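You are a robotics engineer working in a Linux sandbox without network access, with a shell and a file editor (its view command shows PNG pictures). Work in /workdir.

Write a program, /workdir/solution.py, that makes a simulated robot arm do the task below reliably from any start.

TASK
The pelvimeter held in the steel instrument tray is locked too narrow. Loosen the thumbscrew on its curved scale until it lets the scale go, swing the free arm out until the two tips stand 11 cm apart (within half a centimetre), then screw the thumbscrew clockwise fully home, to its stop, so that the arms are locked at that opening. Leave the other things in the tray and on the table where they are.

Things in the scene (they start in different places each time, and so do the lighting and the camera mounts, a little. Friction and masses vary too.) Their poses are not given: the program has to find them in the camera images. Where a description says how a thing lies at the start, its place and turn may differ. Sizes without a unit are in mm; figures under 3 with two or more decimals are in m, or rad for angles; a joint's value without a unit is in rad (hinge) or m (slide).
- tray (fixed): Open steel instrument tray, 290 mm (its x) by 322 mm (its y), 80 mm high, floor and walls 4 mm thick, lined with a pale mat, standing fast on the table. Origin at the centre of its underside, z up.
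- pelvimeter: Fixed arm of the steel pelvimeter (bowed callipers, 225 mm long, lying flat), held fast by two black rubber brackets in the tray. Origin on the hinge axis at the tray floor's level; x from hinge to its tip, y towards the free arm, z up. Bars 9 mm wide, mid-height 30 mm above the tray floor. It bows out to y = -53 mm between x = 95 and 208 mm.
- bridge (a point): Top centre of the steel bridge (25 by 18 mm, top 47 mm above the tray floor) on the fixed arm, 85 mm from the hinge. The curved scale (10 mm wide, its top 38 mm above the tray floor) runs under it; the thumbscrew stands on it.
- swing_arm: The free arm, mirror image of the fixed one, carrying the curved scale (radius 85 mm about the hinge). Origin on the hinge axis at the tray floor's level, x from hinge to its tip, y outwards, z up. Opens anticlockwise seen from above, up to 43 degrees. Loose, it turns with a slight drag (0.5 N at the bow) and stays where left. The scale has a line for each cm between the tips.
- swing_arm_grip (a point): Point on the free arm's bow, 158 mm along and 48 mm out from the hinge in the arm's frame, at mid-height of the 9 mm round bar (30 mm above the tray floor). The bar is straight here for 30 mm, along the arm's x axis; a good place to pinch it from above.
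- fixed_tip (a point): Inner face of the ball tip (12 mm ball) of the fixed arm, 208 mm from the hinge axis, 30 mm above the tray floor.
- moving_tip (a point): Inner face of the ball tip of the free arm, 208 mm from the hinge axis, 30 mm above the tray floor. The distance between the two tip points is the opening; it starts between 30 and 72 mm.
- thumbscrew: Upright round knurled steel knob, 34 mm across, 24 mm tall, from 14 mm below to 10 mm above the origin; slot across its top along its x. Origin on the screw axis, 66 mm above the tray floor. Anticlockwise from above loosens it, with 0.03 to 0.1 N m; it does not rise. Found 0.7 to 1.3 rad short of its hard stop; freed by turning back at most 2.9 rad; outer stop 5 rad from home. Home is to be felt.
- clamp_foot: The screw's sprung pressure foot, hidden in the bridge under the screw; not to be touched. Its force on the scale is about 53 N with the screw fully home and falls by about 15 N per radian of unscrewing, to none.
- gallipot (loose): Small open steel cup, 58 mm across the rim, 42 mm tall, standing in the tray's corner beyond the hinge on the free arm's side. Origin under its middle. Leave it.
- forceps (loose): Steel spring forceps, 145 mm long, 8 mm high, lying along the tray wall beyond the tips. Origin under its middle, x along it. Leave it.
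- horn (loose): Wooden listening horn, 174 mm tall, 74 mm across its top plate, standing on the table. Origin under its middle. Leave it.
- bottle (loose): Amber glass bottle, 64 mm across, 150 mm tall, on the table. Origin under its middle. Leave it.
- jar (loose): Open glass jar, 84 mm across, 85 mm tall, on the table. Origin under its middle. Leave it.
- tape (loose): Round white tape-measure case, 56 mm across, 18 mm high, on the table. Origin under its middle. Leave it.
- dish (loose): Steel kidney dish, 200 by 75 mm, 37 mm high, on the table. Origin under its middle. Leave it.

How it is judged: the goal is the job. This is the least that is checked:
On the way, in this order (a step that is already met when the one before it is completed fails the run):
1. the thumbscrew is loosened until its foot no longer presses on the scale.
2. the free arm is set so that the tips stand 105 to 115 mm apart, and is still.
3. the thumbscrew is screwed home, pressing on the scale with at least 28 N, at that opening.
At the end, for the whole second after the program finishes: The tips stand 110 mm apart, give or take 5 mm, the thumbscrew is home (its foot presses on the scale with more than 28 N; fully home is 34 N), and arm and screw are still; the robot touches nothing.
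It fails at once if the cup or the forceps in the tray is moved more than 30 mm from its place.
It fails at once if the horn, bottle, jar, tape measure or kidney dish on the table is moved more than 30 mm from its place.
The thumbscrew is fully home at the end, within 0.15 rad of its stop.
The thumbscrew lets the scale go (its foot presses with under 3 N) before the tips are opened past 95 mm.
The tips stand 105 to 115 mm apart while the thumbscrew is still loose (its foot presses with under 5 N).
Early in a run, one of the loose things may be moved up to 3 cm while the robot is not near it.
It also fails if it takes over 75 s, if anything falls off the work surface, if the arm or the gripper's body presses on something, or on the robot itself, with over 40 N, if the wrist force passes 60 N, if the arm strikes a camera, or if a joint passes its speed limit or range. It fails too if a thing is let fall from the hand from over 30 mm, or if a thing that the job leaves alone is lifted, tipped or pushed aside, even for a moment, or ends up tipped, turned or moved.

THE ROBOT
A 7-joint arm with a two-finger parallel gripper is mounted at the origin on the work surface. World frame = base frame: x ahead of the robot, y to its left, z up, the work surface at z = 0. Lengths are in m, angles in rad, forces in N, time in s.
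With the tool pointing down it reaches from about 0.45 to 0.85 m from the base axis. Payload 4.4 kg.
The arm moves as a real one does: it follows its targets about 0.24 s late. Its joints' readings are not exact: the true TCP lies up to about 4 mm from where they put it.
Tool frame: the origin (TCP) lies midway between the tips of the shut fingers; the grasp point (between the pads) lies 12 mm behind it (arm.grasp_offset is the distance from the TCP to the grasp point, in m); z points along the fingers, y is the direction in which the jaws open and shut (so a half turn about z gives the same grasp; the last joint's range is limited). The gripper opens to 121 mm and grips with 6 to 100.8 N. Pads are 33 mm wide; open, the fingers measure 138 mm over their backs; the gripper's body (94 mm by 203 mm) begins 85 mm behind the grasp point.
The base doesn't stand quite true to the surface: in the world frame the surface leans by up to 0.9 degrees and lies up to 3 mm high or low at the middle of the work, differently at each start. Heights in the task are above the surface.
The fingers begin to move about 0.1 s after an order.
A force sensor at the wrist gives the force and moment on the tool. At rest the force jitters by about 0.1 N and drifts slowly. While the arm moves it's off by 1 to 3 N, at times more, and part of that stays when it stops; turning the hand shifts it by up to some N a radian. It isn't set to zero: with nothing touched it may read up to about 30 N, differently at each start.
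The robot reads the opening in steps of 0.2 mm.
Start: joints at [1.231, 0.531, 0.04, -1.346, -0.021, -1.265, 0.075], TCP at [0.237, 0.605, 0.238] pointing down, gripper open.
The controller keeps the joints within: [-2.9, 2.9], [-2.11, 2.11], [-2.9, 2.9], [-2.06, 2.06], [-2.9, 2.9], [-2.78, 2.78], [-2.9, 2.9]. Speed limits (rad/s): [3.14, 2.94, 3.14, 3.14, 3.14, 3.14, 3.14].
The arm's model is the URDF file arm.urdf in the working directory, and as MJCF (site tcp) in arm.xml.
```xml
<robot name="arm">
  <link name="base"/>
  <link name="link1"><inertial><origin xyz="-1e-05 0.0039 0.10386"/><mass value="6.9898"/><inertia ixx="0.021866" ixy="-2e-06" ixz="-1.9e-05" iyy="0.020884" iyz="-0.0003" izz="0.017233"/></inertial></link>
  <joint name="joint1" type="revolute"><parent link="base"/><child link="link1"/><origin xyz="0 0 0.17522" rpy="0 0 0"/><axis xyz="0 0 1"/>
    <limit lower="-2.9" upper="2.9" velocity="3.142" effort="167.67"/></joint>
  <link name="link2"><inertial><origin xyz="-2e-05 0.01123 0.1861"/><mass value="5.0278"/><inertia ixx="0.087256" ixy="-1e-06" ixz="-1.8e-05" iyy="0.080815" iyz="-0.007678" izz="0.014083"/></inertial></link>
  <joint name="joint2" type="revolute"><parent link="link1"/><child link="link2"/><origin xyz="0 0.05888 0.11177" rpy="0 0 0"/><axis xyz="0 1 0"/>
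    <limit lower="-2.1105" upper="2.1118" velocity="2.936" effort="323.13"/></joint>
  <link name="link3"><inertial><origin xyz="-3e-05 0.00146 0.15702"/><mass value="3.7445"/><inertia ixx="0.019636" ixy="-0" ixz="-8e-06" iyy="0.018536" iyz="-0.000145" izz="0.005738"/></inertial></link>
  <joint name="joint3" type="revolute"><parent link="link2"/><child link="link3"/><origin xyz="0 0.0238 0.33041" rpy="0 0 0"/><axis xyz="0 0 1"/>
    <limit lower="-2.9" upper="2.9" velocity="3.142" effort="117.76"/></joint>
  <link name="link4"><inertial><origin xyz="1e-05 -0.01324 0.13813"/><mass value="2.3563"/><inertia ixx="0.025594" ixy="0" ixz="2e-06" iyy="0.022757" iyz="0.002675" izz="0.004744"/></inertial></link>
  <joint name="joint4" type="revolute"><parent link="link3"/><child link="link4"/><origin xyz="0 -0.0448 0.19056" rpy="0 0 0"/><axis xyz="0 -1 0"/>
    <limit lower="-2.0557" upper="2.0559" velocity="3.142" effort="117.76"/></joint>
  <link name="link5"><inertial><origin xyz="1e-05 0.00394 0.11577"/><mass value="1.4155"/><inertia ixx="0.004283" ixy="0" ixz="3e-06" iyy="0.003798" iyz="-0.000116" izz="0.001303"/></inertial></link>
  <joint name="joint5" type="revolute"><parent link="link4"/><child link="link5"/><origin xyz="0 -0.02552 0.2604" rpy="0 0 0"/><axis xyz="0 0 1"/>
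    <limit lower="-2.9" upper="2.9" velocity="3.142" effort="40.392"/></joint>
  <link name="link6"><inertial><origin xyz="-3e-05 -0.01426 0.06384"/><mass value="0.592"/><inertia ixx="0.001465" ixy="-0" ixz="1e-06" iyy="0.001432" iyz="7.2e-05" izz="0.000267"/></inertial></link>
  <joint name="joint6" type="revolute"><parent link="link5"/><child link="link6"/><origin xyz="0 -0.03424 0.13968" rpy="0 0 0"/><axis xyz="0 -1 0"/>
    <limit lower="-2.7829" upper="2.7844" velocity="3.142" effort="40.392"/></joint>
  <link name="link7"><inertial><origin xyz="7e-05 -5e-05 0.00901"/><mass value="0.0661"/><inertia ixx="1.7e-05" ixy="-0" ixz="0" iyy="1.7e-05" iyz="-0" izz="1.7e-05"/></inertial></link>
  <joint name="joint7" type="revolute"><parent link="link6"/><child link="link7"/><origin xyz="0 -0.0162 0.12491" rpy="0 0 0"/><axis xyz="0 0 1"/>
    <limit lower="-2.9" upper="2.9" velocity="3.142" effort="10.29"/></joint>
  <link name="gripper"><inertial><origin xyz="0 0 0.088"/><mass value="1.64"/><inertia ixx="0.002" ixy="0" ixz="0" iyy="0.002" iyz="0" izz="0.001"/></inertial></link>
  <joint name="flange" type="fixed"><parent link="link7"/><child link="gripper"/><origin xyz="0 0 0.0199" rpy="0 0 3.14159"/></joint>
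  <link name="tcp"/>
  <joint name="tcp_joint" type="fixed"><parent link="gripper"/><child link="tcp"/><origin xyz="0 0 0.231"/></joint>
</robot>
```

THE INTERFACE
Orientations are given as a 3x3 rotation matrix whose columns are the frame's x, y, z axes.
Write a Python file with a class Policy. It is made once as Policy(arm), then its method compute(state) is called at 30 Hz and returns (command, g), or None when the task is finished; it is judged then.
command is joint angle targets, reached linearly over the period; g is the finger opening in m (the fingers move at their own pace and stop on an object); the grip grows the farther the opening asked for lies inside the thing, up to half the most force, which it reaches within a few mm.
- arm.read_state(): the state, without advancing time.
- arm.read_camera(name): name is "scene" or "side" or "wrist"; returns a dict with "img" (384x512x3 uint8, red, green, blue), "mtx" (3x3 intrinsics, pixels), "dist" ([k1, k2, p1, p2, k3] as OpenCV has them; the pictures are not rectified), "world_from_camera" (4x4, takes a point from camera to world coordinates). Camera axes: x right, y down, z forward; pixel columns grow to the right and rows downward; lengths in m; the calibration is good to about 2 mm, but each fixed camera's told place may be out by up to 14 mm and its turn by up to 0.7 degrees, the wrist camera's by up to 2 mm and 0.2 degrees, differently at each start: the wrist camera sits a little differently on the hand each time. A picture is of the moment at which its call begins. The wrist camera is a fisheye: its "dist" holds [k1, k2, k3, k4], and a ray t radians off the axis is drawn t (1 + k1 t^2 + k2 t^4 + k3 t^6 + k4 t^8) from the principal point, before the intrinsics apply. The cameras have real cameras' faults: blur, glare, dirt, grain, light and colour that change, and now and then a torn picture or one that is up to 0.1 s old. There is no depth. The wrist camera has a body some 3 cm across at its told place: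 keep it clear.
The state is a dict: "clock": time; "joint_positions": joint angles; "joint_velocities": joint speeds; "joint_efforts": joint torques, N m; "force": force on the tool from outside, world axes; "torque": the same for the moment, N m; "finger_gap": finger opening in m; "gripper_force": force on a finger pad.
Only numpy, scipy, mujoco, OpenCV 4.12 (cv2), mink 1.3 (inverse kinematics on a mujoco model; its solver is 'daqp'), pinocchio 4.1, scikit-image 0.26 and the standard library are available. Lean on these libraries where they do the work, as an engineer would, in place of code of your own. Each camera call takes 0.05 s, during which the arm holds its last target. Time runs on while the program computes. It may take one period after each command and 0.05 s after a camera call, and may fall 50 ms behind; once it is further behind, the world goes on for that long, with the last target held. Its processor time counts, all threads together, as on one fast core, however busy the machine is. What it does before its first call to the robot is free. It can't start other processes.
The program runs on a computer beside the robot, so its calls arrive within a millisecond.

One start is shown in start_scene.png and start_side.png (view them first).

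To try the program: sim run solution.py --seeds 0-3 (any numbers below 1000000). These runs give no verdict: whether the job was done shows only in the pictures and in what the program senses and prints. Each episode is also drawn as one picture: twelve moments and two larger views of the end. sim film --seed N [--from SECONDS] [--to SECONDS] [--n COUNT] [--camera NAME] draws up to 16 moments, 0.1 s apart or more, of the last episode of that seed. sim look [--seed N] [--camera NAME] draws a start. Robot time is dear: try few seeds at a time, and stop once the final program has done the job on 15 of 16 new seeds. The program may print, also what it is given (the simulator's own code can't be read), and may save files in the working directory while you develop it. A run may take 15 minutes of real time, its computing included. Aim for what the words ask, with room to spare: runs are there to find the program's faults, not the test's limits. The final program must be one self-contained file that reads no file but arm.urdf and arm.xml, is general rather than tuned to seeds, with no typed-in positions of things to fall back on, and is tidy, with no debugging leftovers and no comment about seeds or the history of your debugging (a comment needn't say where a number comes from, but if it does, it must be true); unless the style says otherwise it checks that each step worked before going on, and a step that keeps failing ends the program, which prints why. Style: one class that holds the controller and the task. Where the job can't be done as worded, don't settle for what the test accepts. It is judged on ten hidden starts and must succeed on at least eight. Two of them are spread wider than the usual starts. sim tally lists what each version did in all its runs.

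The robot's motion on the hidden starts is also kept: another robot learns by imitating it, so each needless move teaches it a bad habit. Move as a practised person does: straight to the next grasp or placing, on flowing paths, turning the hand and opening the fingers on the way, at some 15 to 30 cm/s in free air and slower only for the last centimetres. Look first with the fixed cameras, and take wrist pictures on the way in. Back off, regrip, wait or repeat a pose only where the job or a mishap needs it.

View /workdir/start_scene.png

View /workdir/start_side.png

```bash
cd /workdir; ls -la; cat arm.xml; sim --help; nproc; which python python3
```

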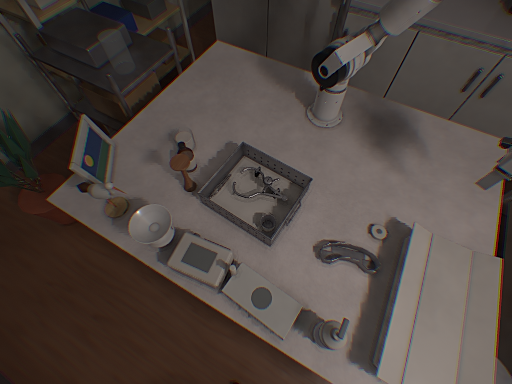

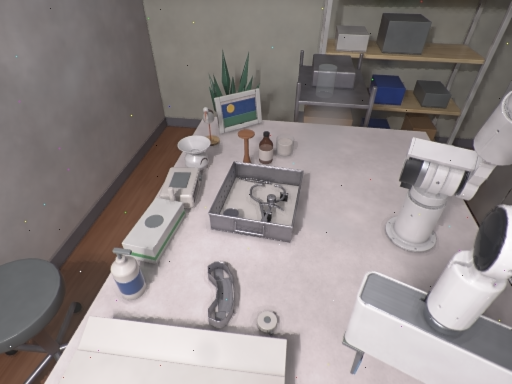

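```text
total 452
drwxr-xr-x  3 agent agent   4096 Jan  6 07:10 .
drwxr-xr-x 23 root  root    4096 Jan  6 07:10 ..
-rw-r--r--  1 agent agent   3484 Jan  1  1970 arm.urdf
-rw-r--r--  1 agent agent   2417 Jan  1  1970 arm.xml
drwxr-xr-x  2 agent agent   4096 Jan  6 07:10 pics
-rw-r--r--  1 agent agent 232774 Jan  1  1970 start_scene.png
-rw-r--r--  1 agent agent 205831 Jan  1  1970 start_side.png
<mujoco model="arm">
  <compiler angle="radian" eulerseq="XYZ"/>
  <worldbody>
    <body name="link1" pos="0 0 0.17522" euler="0 0 0">
      <joint name="joint1" axis="0 0 1" range="-2.9 2.9" armature="4.79"/>
      <inertial pos="-1e-05 0.0039 0.10386" mass="6.9898" fullinertia="0.021866 0.020884 0.017233 -2e-06 -1.9e-05 -0.0003"/>
      <body name="link2" pos="0 0.05888 0.11177" euler="0 0 0">
        <joint name="joint2" axis="0 1 0" range="-2.1105 2.1118" armature="12.2"/>
        <inertial pos="-2e-05 0.01123 0.1861" mass="5.0278" fullinertia="0.087256 0.080815 0.014083 -1e-06 -1.8e-05 -0.007678"/>
        <body name="link3" pos="0 0.0238 0.33041" euler="0 0 0">
          <joint name="joint3" axis="0 0 1" range="-2.9 2.9" armature="2.65"/>
          <inertial pos="-3e-05 0.00146 0.15702" mass="3.7445" fullinertia="0.019636 0.018536 0.005738 -0 -8e-06 -0.000145"/>
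          <body name="link4" pos="0 -0.0448 0.19056" euler="0 0 0">
            <joint name="joint4" axis="0 -1 0" range="-2.0557 2.0559" armature="1.63"/>
            <inertial pos="1e-05 -0.01324 0.13813" mass="2.3563" fullinertia="0.025594 0.022757 0.004744 0 2e-06 0.002675"/>
            <body name="link5" pos="0 -0.02552 0.2604" euler="0 0 0">
              <joint name="joint5" axis="0 0 1" range="-2.9 2.9" armature="0.284"/>
              <inertial pos="1e-05 0.00394 0.11577" mass="1.4155" fullinertia="0.004283 0.003798 0.001303 0 3e-06 -0.000116"/>
              <body name="link6" pos="0 -0.03424 0.13968" euler="0 0 0">
                <joint name="joint6" axis="0 -1 0" range="-2.7829 2.7844" armature="0.27"/>
                <inertial pos="-3e-05 -0.01426 0.06384" mass="0.592" fullinertia="0.001465 0.001432 0.000267 -0 1e-06 7.2e-05"/>
                <body name="link7" pos="0 -0.0162 0.12491" euler="0 0 0">
                  <joint name="joint7" axis="0 0 1" range="-2.9 2.9" armature="0.0303"/>
                  <inertial pos="7e-05 -5e-05 0.00901" mass="0.0661" fullinertia="1.7e-05 1.7e-05 1.7e-05 -0 0 -0"/>
                  <body name="gripper" pos="0 0 0.0199" euler="0 0 3.14159">
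                    <inertial pos="0 0 0.088" mass="1.64" diaginertia="0.002 0.002 0.001"/>
                    <site name="tcp" pos="0 0 0.231"/>
                  </body>
                </body>
              </body>
            </body>
          </body>
        </body>
      </body>
    </body>
  </worldbody>
</mujoco>usage: sim [-h] {run,look,film,tally} ...

positional arguments:
  {run,look,film,tally}

options:
  -h, --help            show this help message and exit
4
/bin/python
/bin/python3
```

```bash
cd /workdir; for c in run look film tally; do sim $c --help; done; sim tally; ls pics; python -c "import matplotlib; print('mpl')"; python --version
```

```bash
cd /workdir; sim look --seed 0 --camera wrist; sim look --seed 1; ls -la pics; python -c "
import cv2
a=cv2.imread('start_scene.png')[130:260,180:330];b=cv2.imread('start_side.png')[135:265,185:335]
import numpy as np
cv2.imwrite('/tmp/z.png',cv2.resize(np.hstack([a,b]),None,fx=5,fy=5,interpolation=cv2.INTER_CUBIC))"
```

View /tmp/z.png

```text
usage: sim run [-h] [--seeds SEEDS] [--film] program

positional arguments:
  program

options:
  -h, --help     show this help message and exit
  --seeds SEEDS
  --film
usage: sim look [-h] [--seed SEED] [--camera CAMERA]

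options:
  -h, --help       show this help message and exit
  --seed SEED
  --camera CAMERA
usage: sim film [-h] [--seed SEED] [--from START] [--to STOP] [--n N]
                [--camera CAMERA]

options:
  -h, --help       show this help message and exit
  --seed SEED
  --from START
  --to STOP
  --n N
  --camera CAMERA
usage: sim tally [-h] [program]

positional arguments:
  program

options:
  -h, --help  show this help message and exit
no runs yet
Python 3.13.15
Traceback (most recent call last):
  File "<string>", line 1, in <module>
    import matplotlib; print('mpl')
    ^^^^^^^^^^^^^^^^^
ModuleNotFoundError: No module named 'matplotlib'
```

```text
picture: /workdir/pics/look_1.png
picture: /workdir/pics/look_2.png
total 504
drwxr-xr-x 2 agent agent   4096 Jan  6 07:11 .
drwxr-xr-x 3 agent agent   4096 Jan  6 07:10 ..
-rw-r--r-- 1 agent agent 246283 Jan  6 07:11 look_1.png
-rw-r--r-- 1 agent agent 254303 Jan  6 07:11 look_2.png
```

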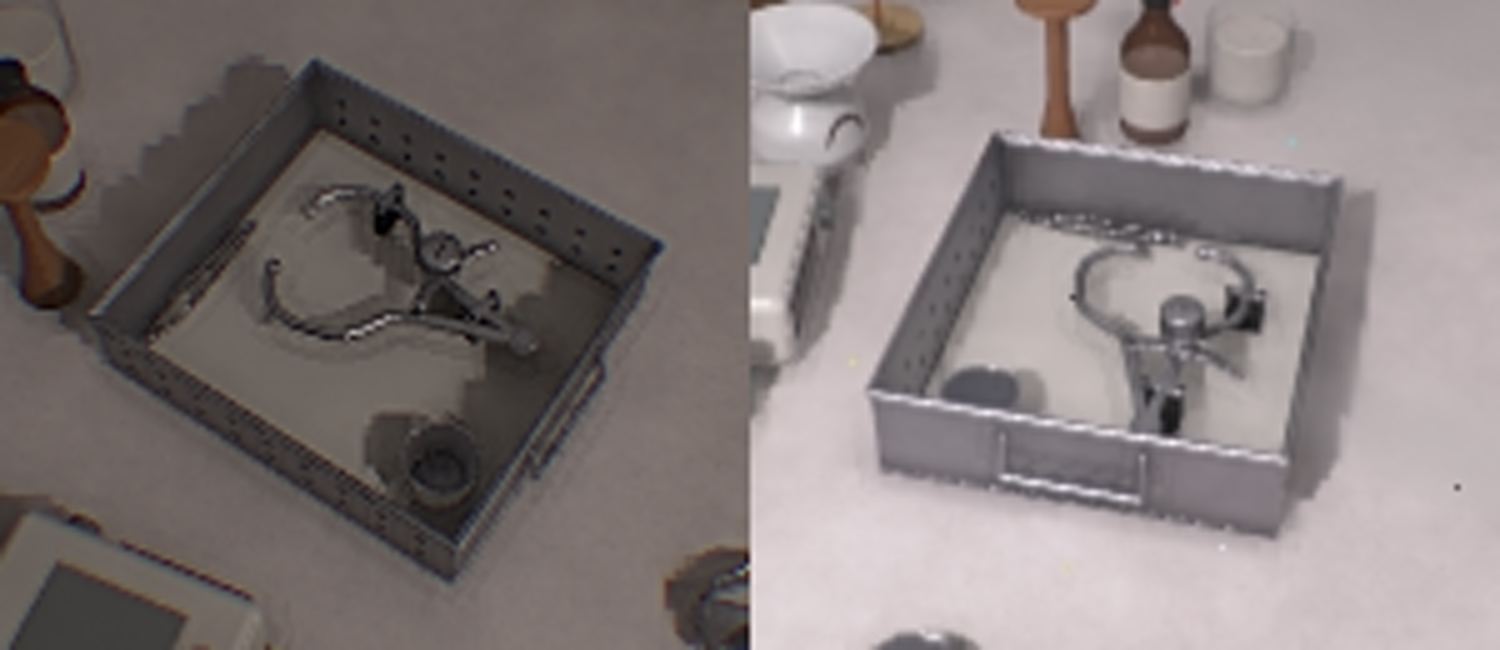

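View /workdir/pics/look_1.png

```bash
cd /workdir; for s in 2 3 4 5 6 7; do sim look --seed $s --camera side;sim look --seed $s --camera scene; done; python -c "
import cv2,numpy as np
im=[cv2.imread(f'pics/look_{i}.png') for i in range(3,15)]
print(im[0].shape)
cv2.imwrite('/tmp/z.png',np.vstack([np.hstack(im[i:i+4]) for i in (0,4,8)]))"
```

View /tmp/z.png

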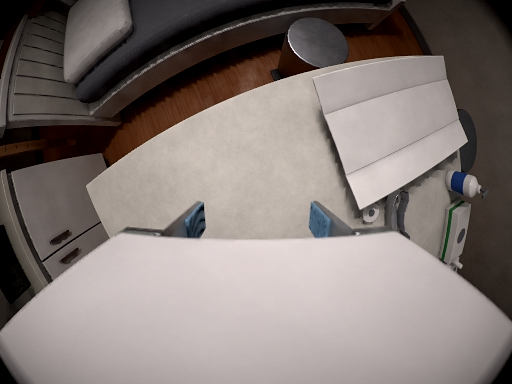

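```text
picture: /workdir/pics/look_3.png
picture: /workdir/pics/look_4.png
picture: /workdir/pics/look_5.png
picture: /workdir/pics/look_6.png
picture: /workdir/pics/look_7.png
picture: /workdir/pics/look_8.png
picture: /workdir/pics/look_9.png
picture: /workdir/pics/look_10.png
picture: /workdir/pics/look_11.png
picture: /workdir/pics/look_12.png
picture: /workdir/pics/look_13.png
picture: /workdir/pics/look_14.png
(384, 512, 3)
```

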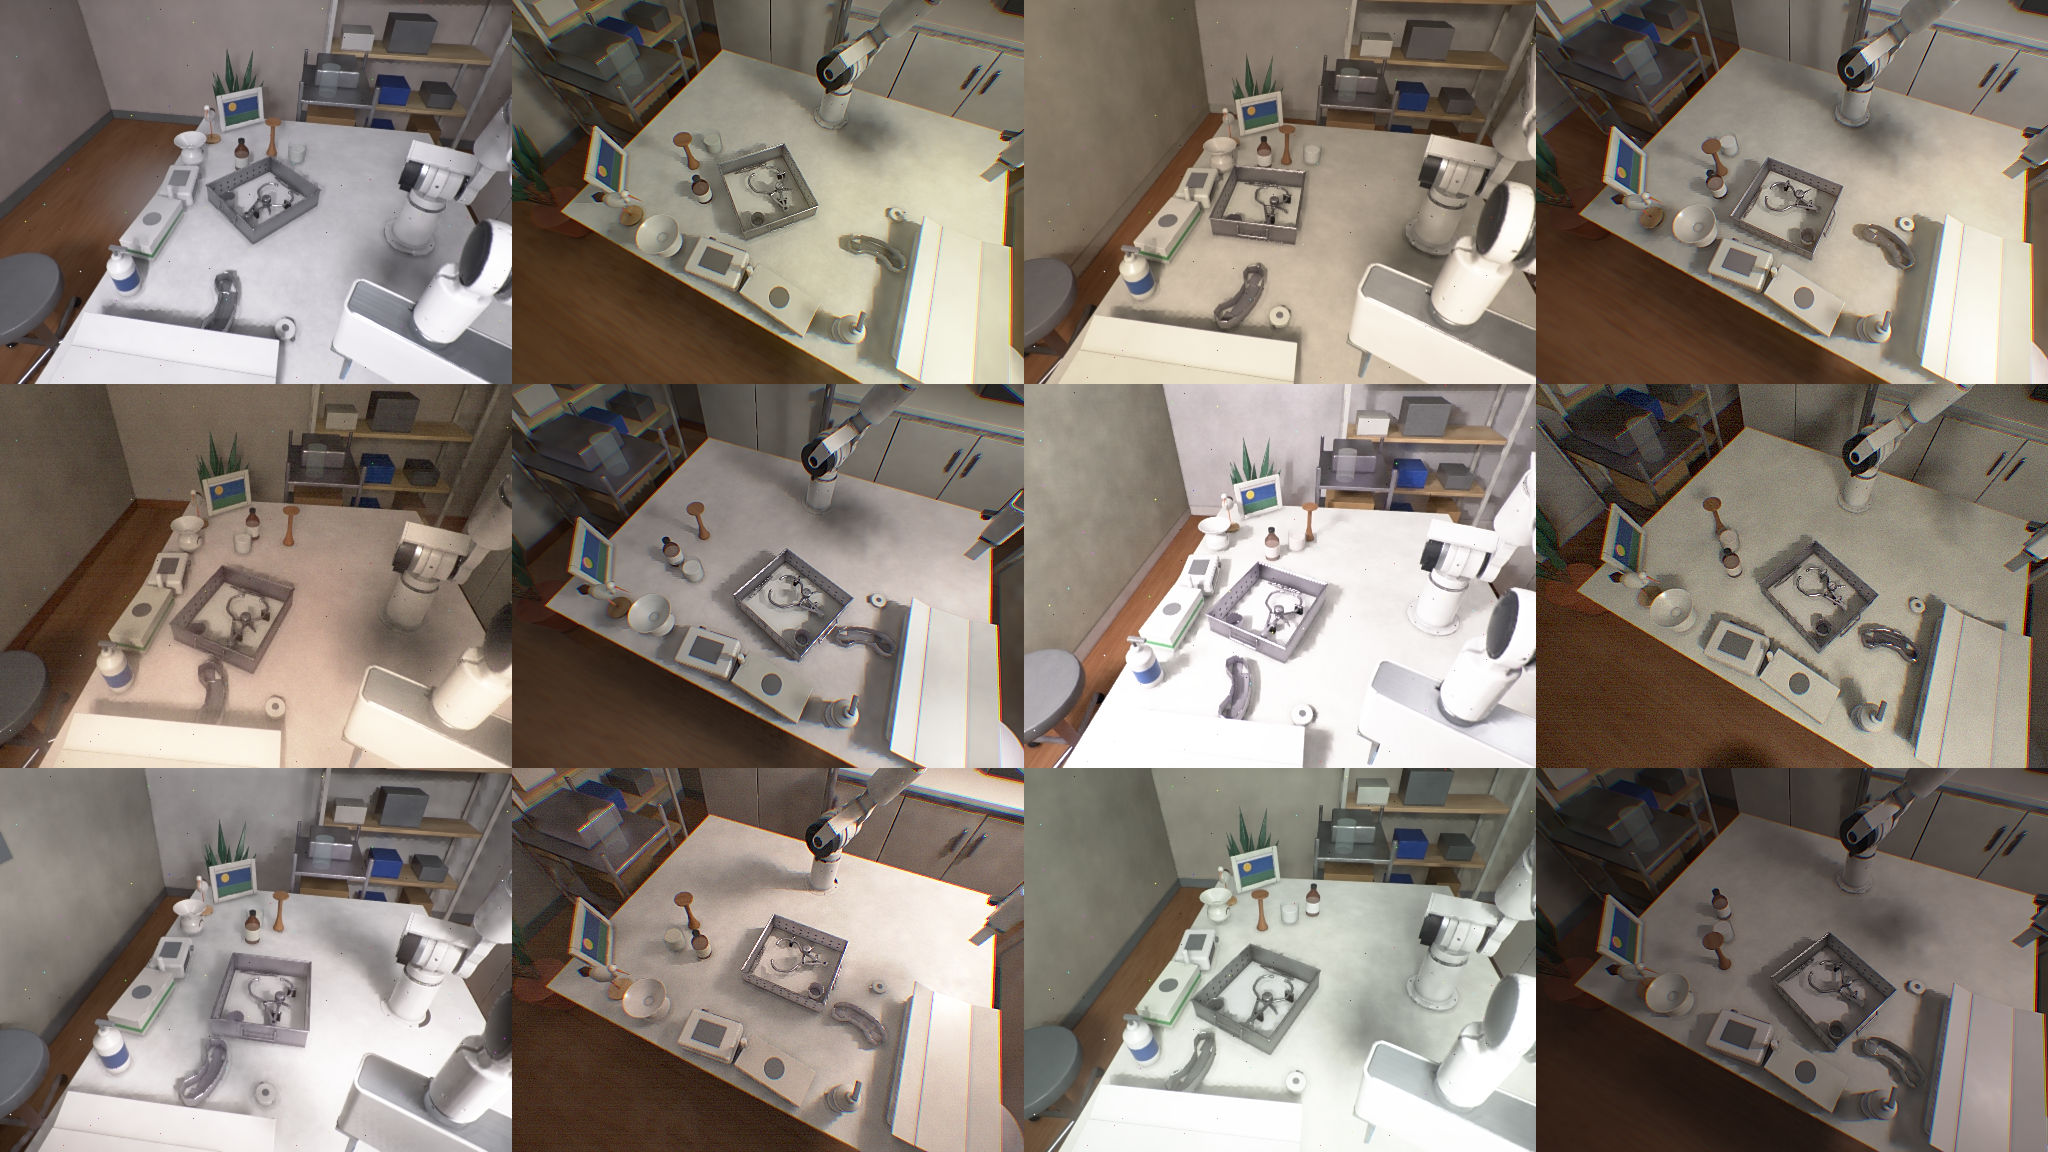

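```bash
cd /workdir; mkdir -p dev data; cat > dev/probe0.py <<'E'
import pickle, numpy as np, time, os
class Policy:
    def __init__(s, arm):
        s.arm=arm
    def compute(s, st):
        d={n:s.arm.read_camera(n) for n in ('scene','side','wrist')}
        d['st']=st
        k=len([f for f in os.listdir('data') if f.startswith('start')])
        pickle.dump(d,open(f'data/start_{time.time_ns()}.pkl','wb'))
        np.set_printoptions(precision=4,suppress=True)
        print(st, [a for a in dir(s.arm) if a[0]!='_'], s.arm.grasp_offset)
        for n in ('scene','side','wrist'): print(n,d[n]['mtx'],d[n]['dist'],d[n]['world_from_camera'])
        return None
E
time sim run dev/probe0.py --seeds 0-1; ls data pics
```

```text
seed 0: ran (1.45 s)
  peaks (forces smoothed over 0.04 s; joint_speed as a share of its limit): {'wrist_N': 0.04, 'joint_speed': 0.0}
  printed:
    {'clock': 0.0, 'joint_positions': array([ 1.2313,  0.5319,  0.0404, -1.3458, -0.0213, -1.265 ,  0.0754]), 'joint_velocities': array([-0.0011, -0.0003, -0.0007,  0.0006,  0.0006,  0.0007, -0.    ]), 'joint_efforts': array([ -0.1035, -46.6859,  -2.2096,  18.0872,  -1.0216,  -0.0578,
             0.0056]), 'force': array([  3.2192,   6.2051, -10.3946]), 'torque': array([ 0.146 , -0.1933, -0.0731]), 'gripper_force': 0.0, 'finger_gap': 0.121044} ['Unreachable', 'grasp_offset', 'read_camera', 'read_state'] 0.0115
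    scene [[262.3644   0.     255.5   ]
     [  0.     262.3644 191.5   ]
     [  0.       0.       1.    ]] [-0.0058  0.0002  0.      0.      0.    ] [[-0.4475  0.7736 -0.4486  0.9973]
     [ 0.894   0.3985 -0.2046  0.1617]
     [ 0.0205 -0.4927 -0.87    0.9622]
     [ 0.      0.      0.      1.    ]]
    side [[313.264   0.    255.836]
     [  0.    312.904 190.708]
     [  0.      0.      1.   ]] [-0.0539  0.0591 -0.0008  0.0007 -0.0192] [[-0.9861 -0.1218  0.1129  0.4274]
     [-0.1649  0.6363 -0.7536  0.8005]
     [ 0.02   -0.7618 -0.6475  0.8035]
     [ 0.      0.      0.      1.    ]]
    wrist [[198.384    0.     254.6552]
     [  0.     198.4864 191.4264]
     [  0.       0.       1.    ]] [-0.0232  0.0014 -0.0012 -0.0002] [[ 0.9307 -0.3558 -0.0847  0.2644]
     [-0.3657 -0.9052 -0.2164  0.6781]
     [ 0.0003  0.2324 -0.9726  0.4496]
     [ 0.      0.      0.      1.    ]]
seed 1: ran (1.45 s)
  peaks (forces smoothed over 0.04 s; joint_speed as a share of its limit): {'wrist_N': 0.04, 'joint_speed': 0.0}
  printed:
    {'clock': 0.0, 'joint_positions': array([ 1.2313,  0.5312,  0.0404, -1.3465, -0.0213, -1.265 ,  0.0754]), 'joint_velocities': array([-0.001 , -0.0001,  0.0012,  0.0007,  0.0005,  0.0009,  0.0003]), 'joint_efforts': array([ -0.5889, -49.627 ,  -2.3213,  16.7654,  -1.0565,  -0.0026,
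             0.0055]), 'force': array([ 0.9289, -5.9028, -2.68  ]), 'torque': array([-0.0601,  0.0108, -0.07  ]), 'gripper_force': 0.0, 'finger_gap': 0.121044} ['Unreachable', 'grasp_offset', 'read_camera', 'read_state'] 0.0115
    scene [[262.3644   0.     255.5   ]
     [  0.     262.3644 191.5   ]
     [  0.       0.       1.    ]] [-0.0058  0.0002  0.      0.      0.    ] [[-0.398   0.7876 -0.4704  1.015 ]
     [ 0.9173  0.3479 -0.1936  0.1491]
     [ 0.0112 -0.5086 -0.8609  0.9074]
     [ 0.      0.      0.      1.    ]]
    side [[313.264   0.    255.836]
     [  0.    312.904 190.708]
     [  0.      0.      1.   ]] [-0.0539  0.0591 -0.0008  0.0007 -0.0192] [[-0.9914 -0.0834  0.1008  0.4367]
     [-0.1308  0.6381 -0.7587  0.8217]
     [-0.0011 -0.7654 -0.6436  0.8107]
     [ 0.      0.      0.      1.    ]]
    wrist [[198.384    0.     254.6552]
     [  0.     198.4864 191.4264]
     [  0.       0.       1.    ]] [-0.0232  0.0014 -0.0012 -0.0002] [[ 0.9307 -0.3557 -0.0847  0.2643]
     [-0.3657 -0.9052 -0.2165  0.6778]
     [ 0.0004  0.2324 -0.9726  0.4498]
     [ 0.      0.      0.      1.    ]]
2 run
data:
start_1799219555458182073.pkl
start_1799219555476389466.pkl

pics:
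look_1.png
look_10.png
look_11.png
look_12.png
look_13.png
look_14.png
look_2.png
look_3.png
look_4.png
look_5.png
look_6.png
look_7.png
look_8.png
look_9.png

real	0m5.080s
user	0m0.035s
sys	0m0.016s
```

```bash
cd /workdir; cat > dev/k.py <<'E'
import mujoco,pickle,glob,numpy as np
np.set_printoptions(precision=4,suppress=True)
m=mujoco.MjModel.from_xml_path('arm.xml');d=mujoco.MjData(m)
for f in sorted(glob.glob('data/start*')):
    D=pickle.load(open(f,'rb'));d.qpos[:]=D['st']['joint_positions'];mujoco.mj_forward(m,d)
    T=np.eye(4);T[:3,:3]=d.site_xmat[0].reshape(3,3);T[:3,3]=d.site_xpos[0]
    print(T);print(np.linalg.inv(T)@D['wrist']['world_from_camera'])
E
python dev/k.py
```

```text
[[ 0.365   0.931  -0.0004  0.2371]
 [ 0.931  -0.365  -0.0006  0.6048]
 [-0.0007 -0.0001 -1.      0.2382]
 [ 0.      0.      0.      1.    ]]
[[-0.0007 -0.9728 -0.2317  0.0777]
 [ 1.     -0.0008  0.0003 -0.0014]
 [-0.0005 -0.2317  0.9728 -0.2117]
 [ 0.      0.      0.      1.    ]]
[[ 0.3651  0.931  -0.0004  0.2372]
 [ 0.931  -0.3651 -0.0006  0.6051]
 [-0.0007 -0.0001 -1.      0.238 ]
 [ 0.      0.      0.      1.    ]]
[[-0.0007 -0.9728 -0.2317  0.0777]
 [ 1.     -0.0008  0.0003 -0.0014]
 [-0.0005 -0.2317  0.9728 -0.2116]
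 [ 0.      0.      0.      1.    ]]
```

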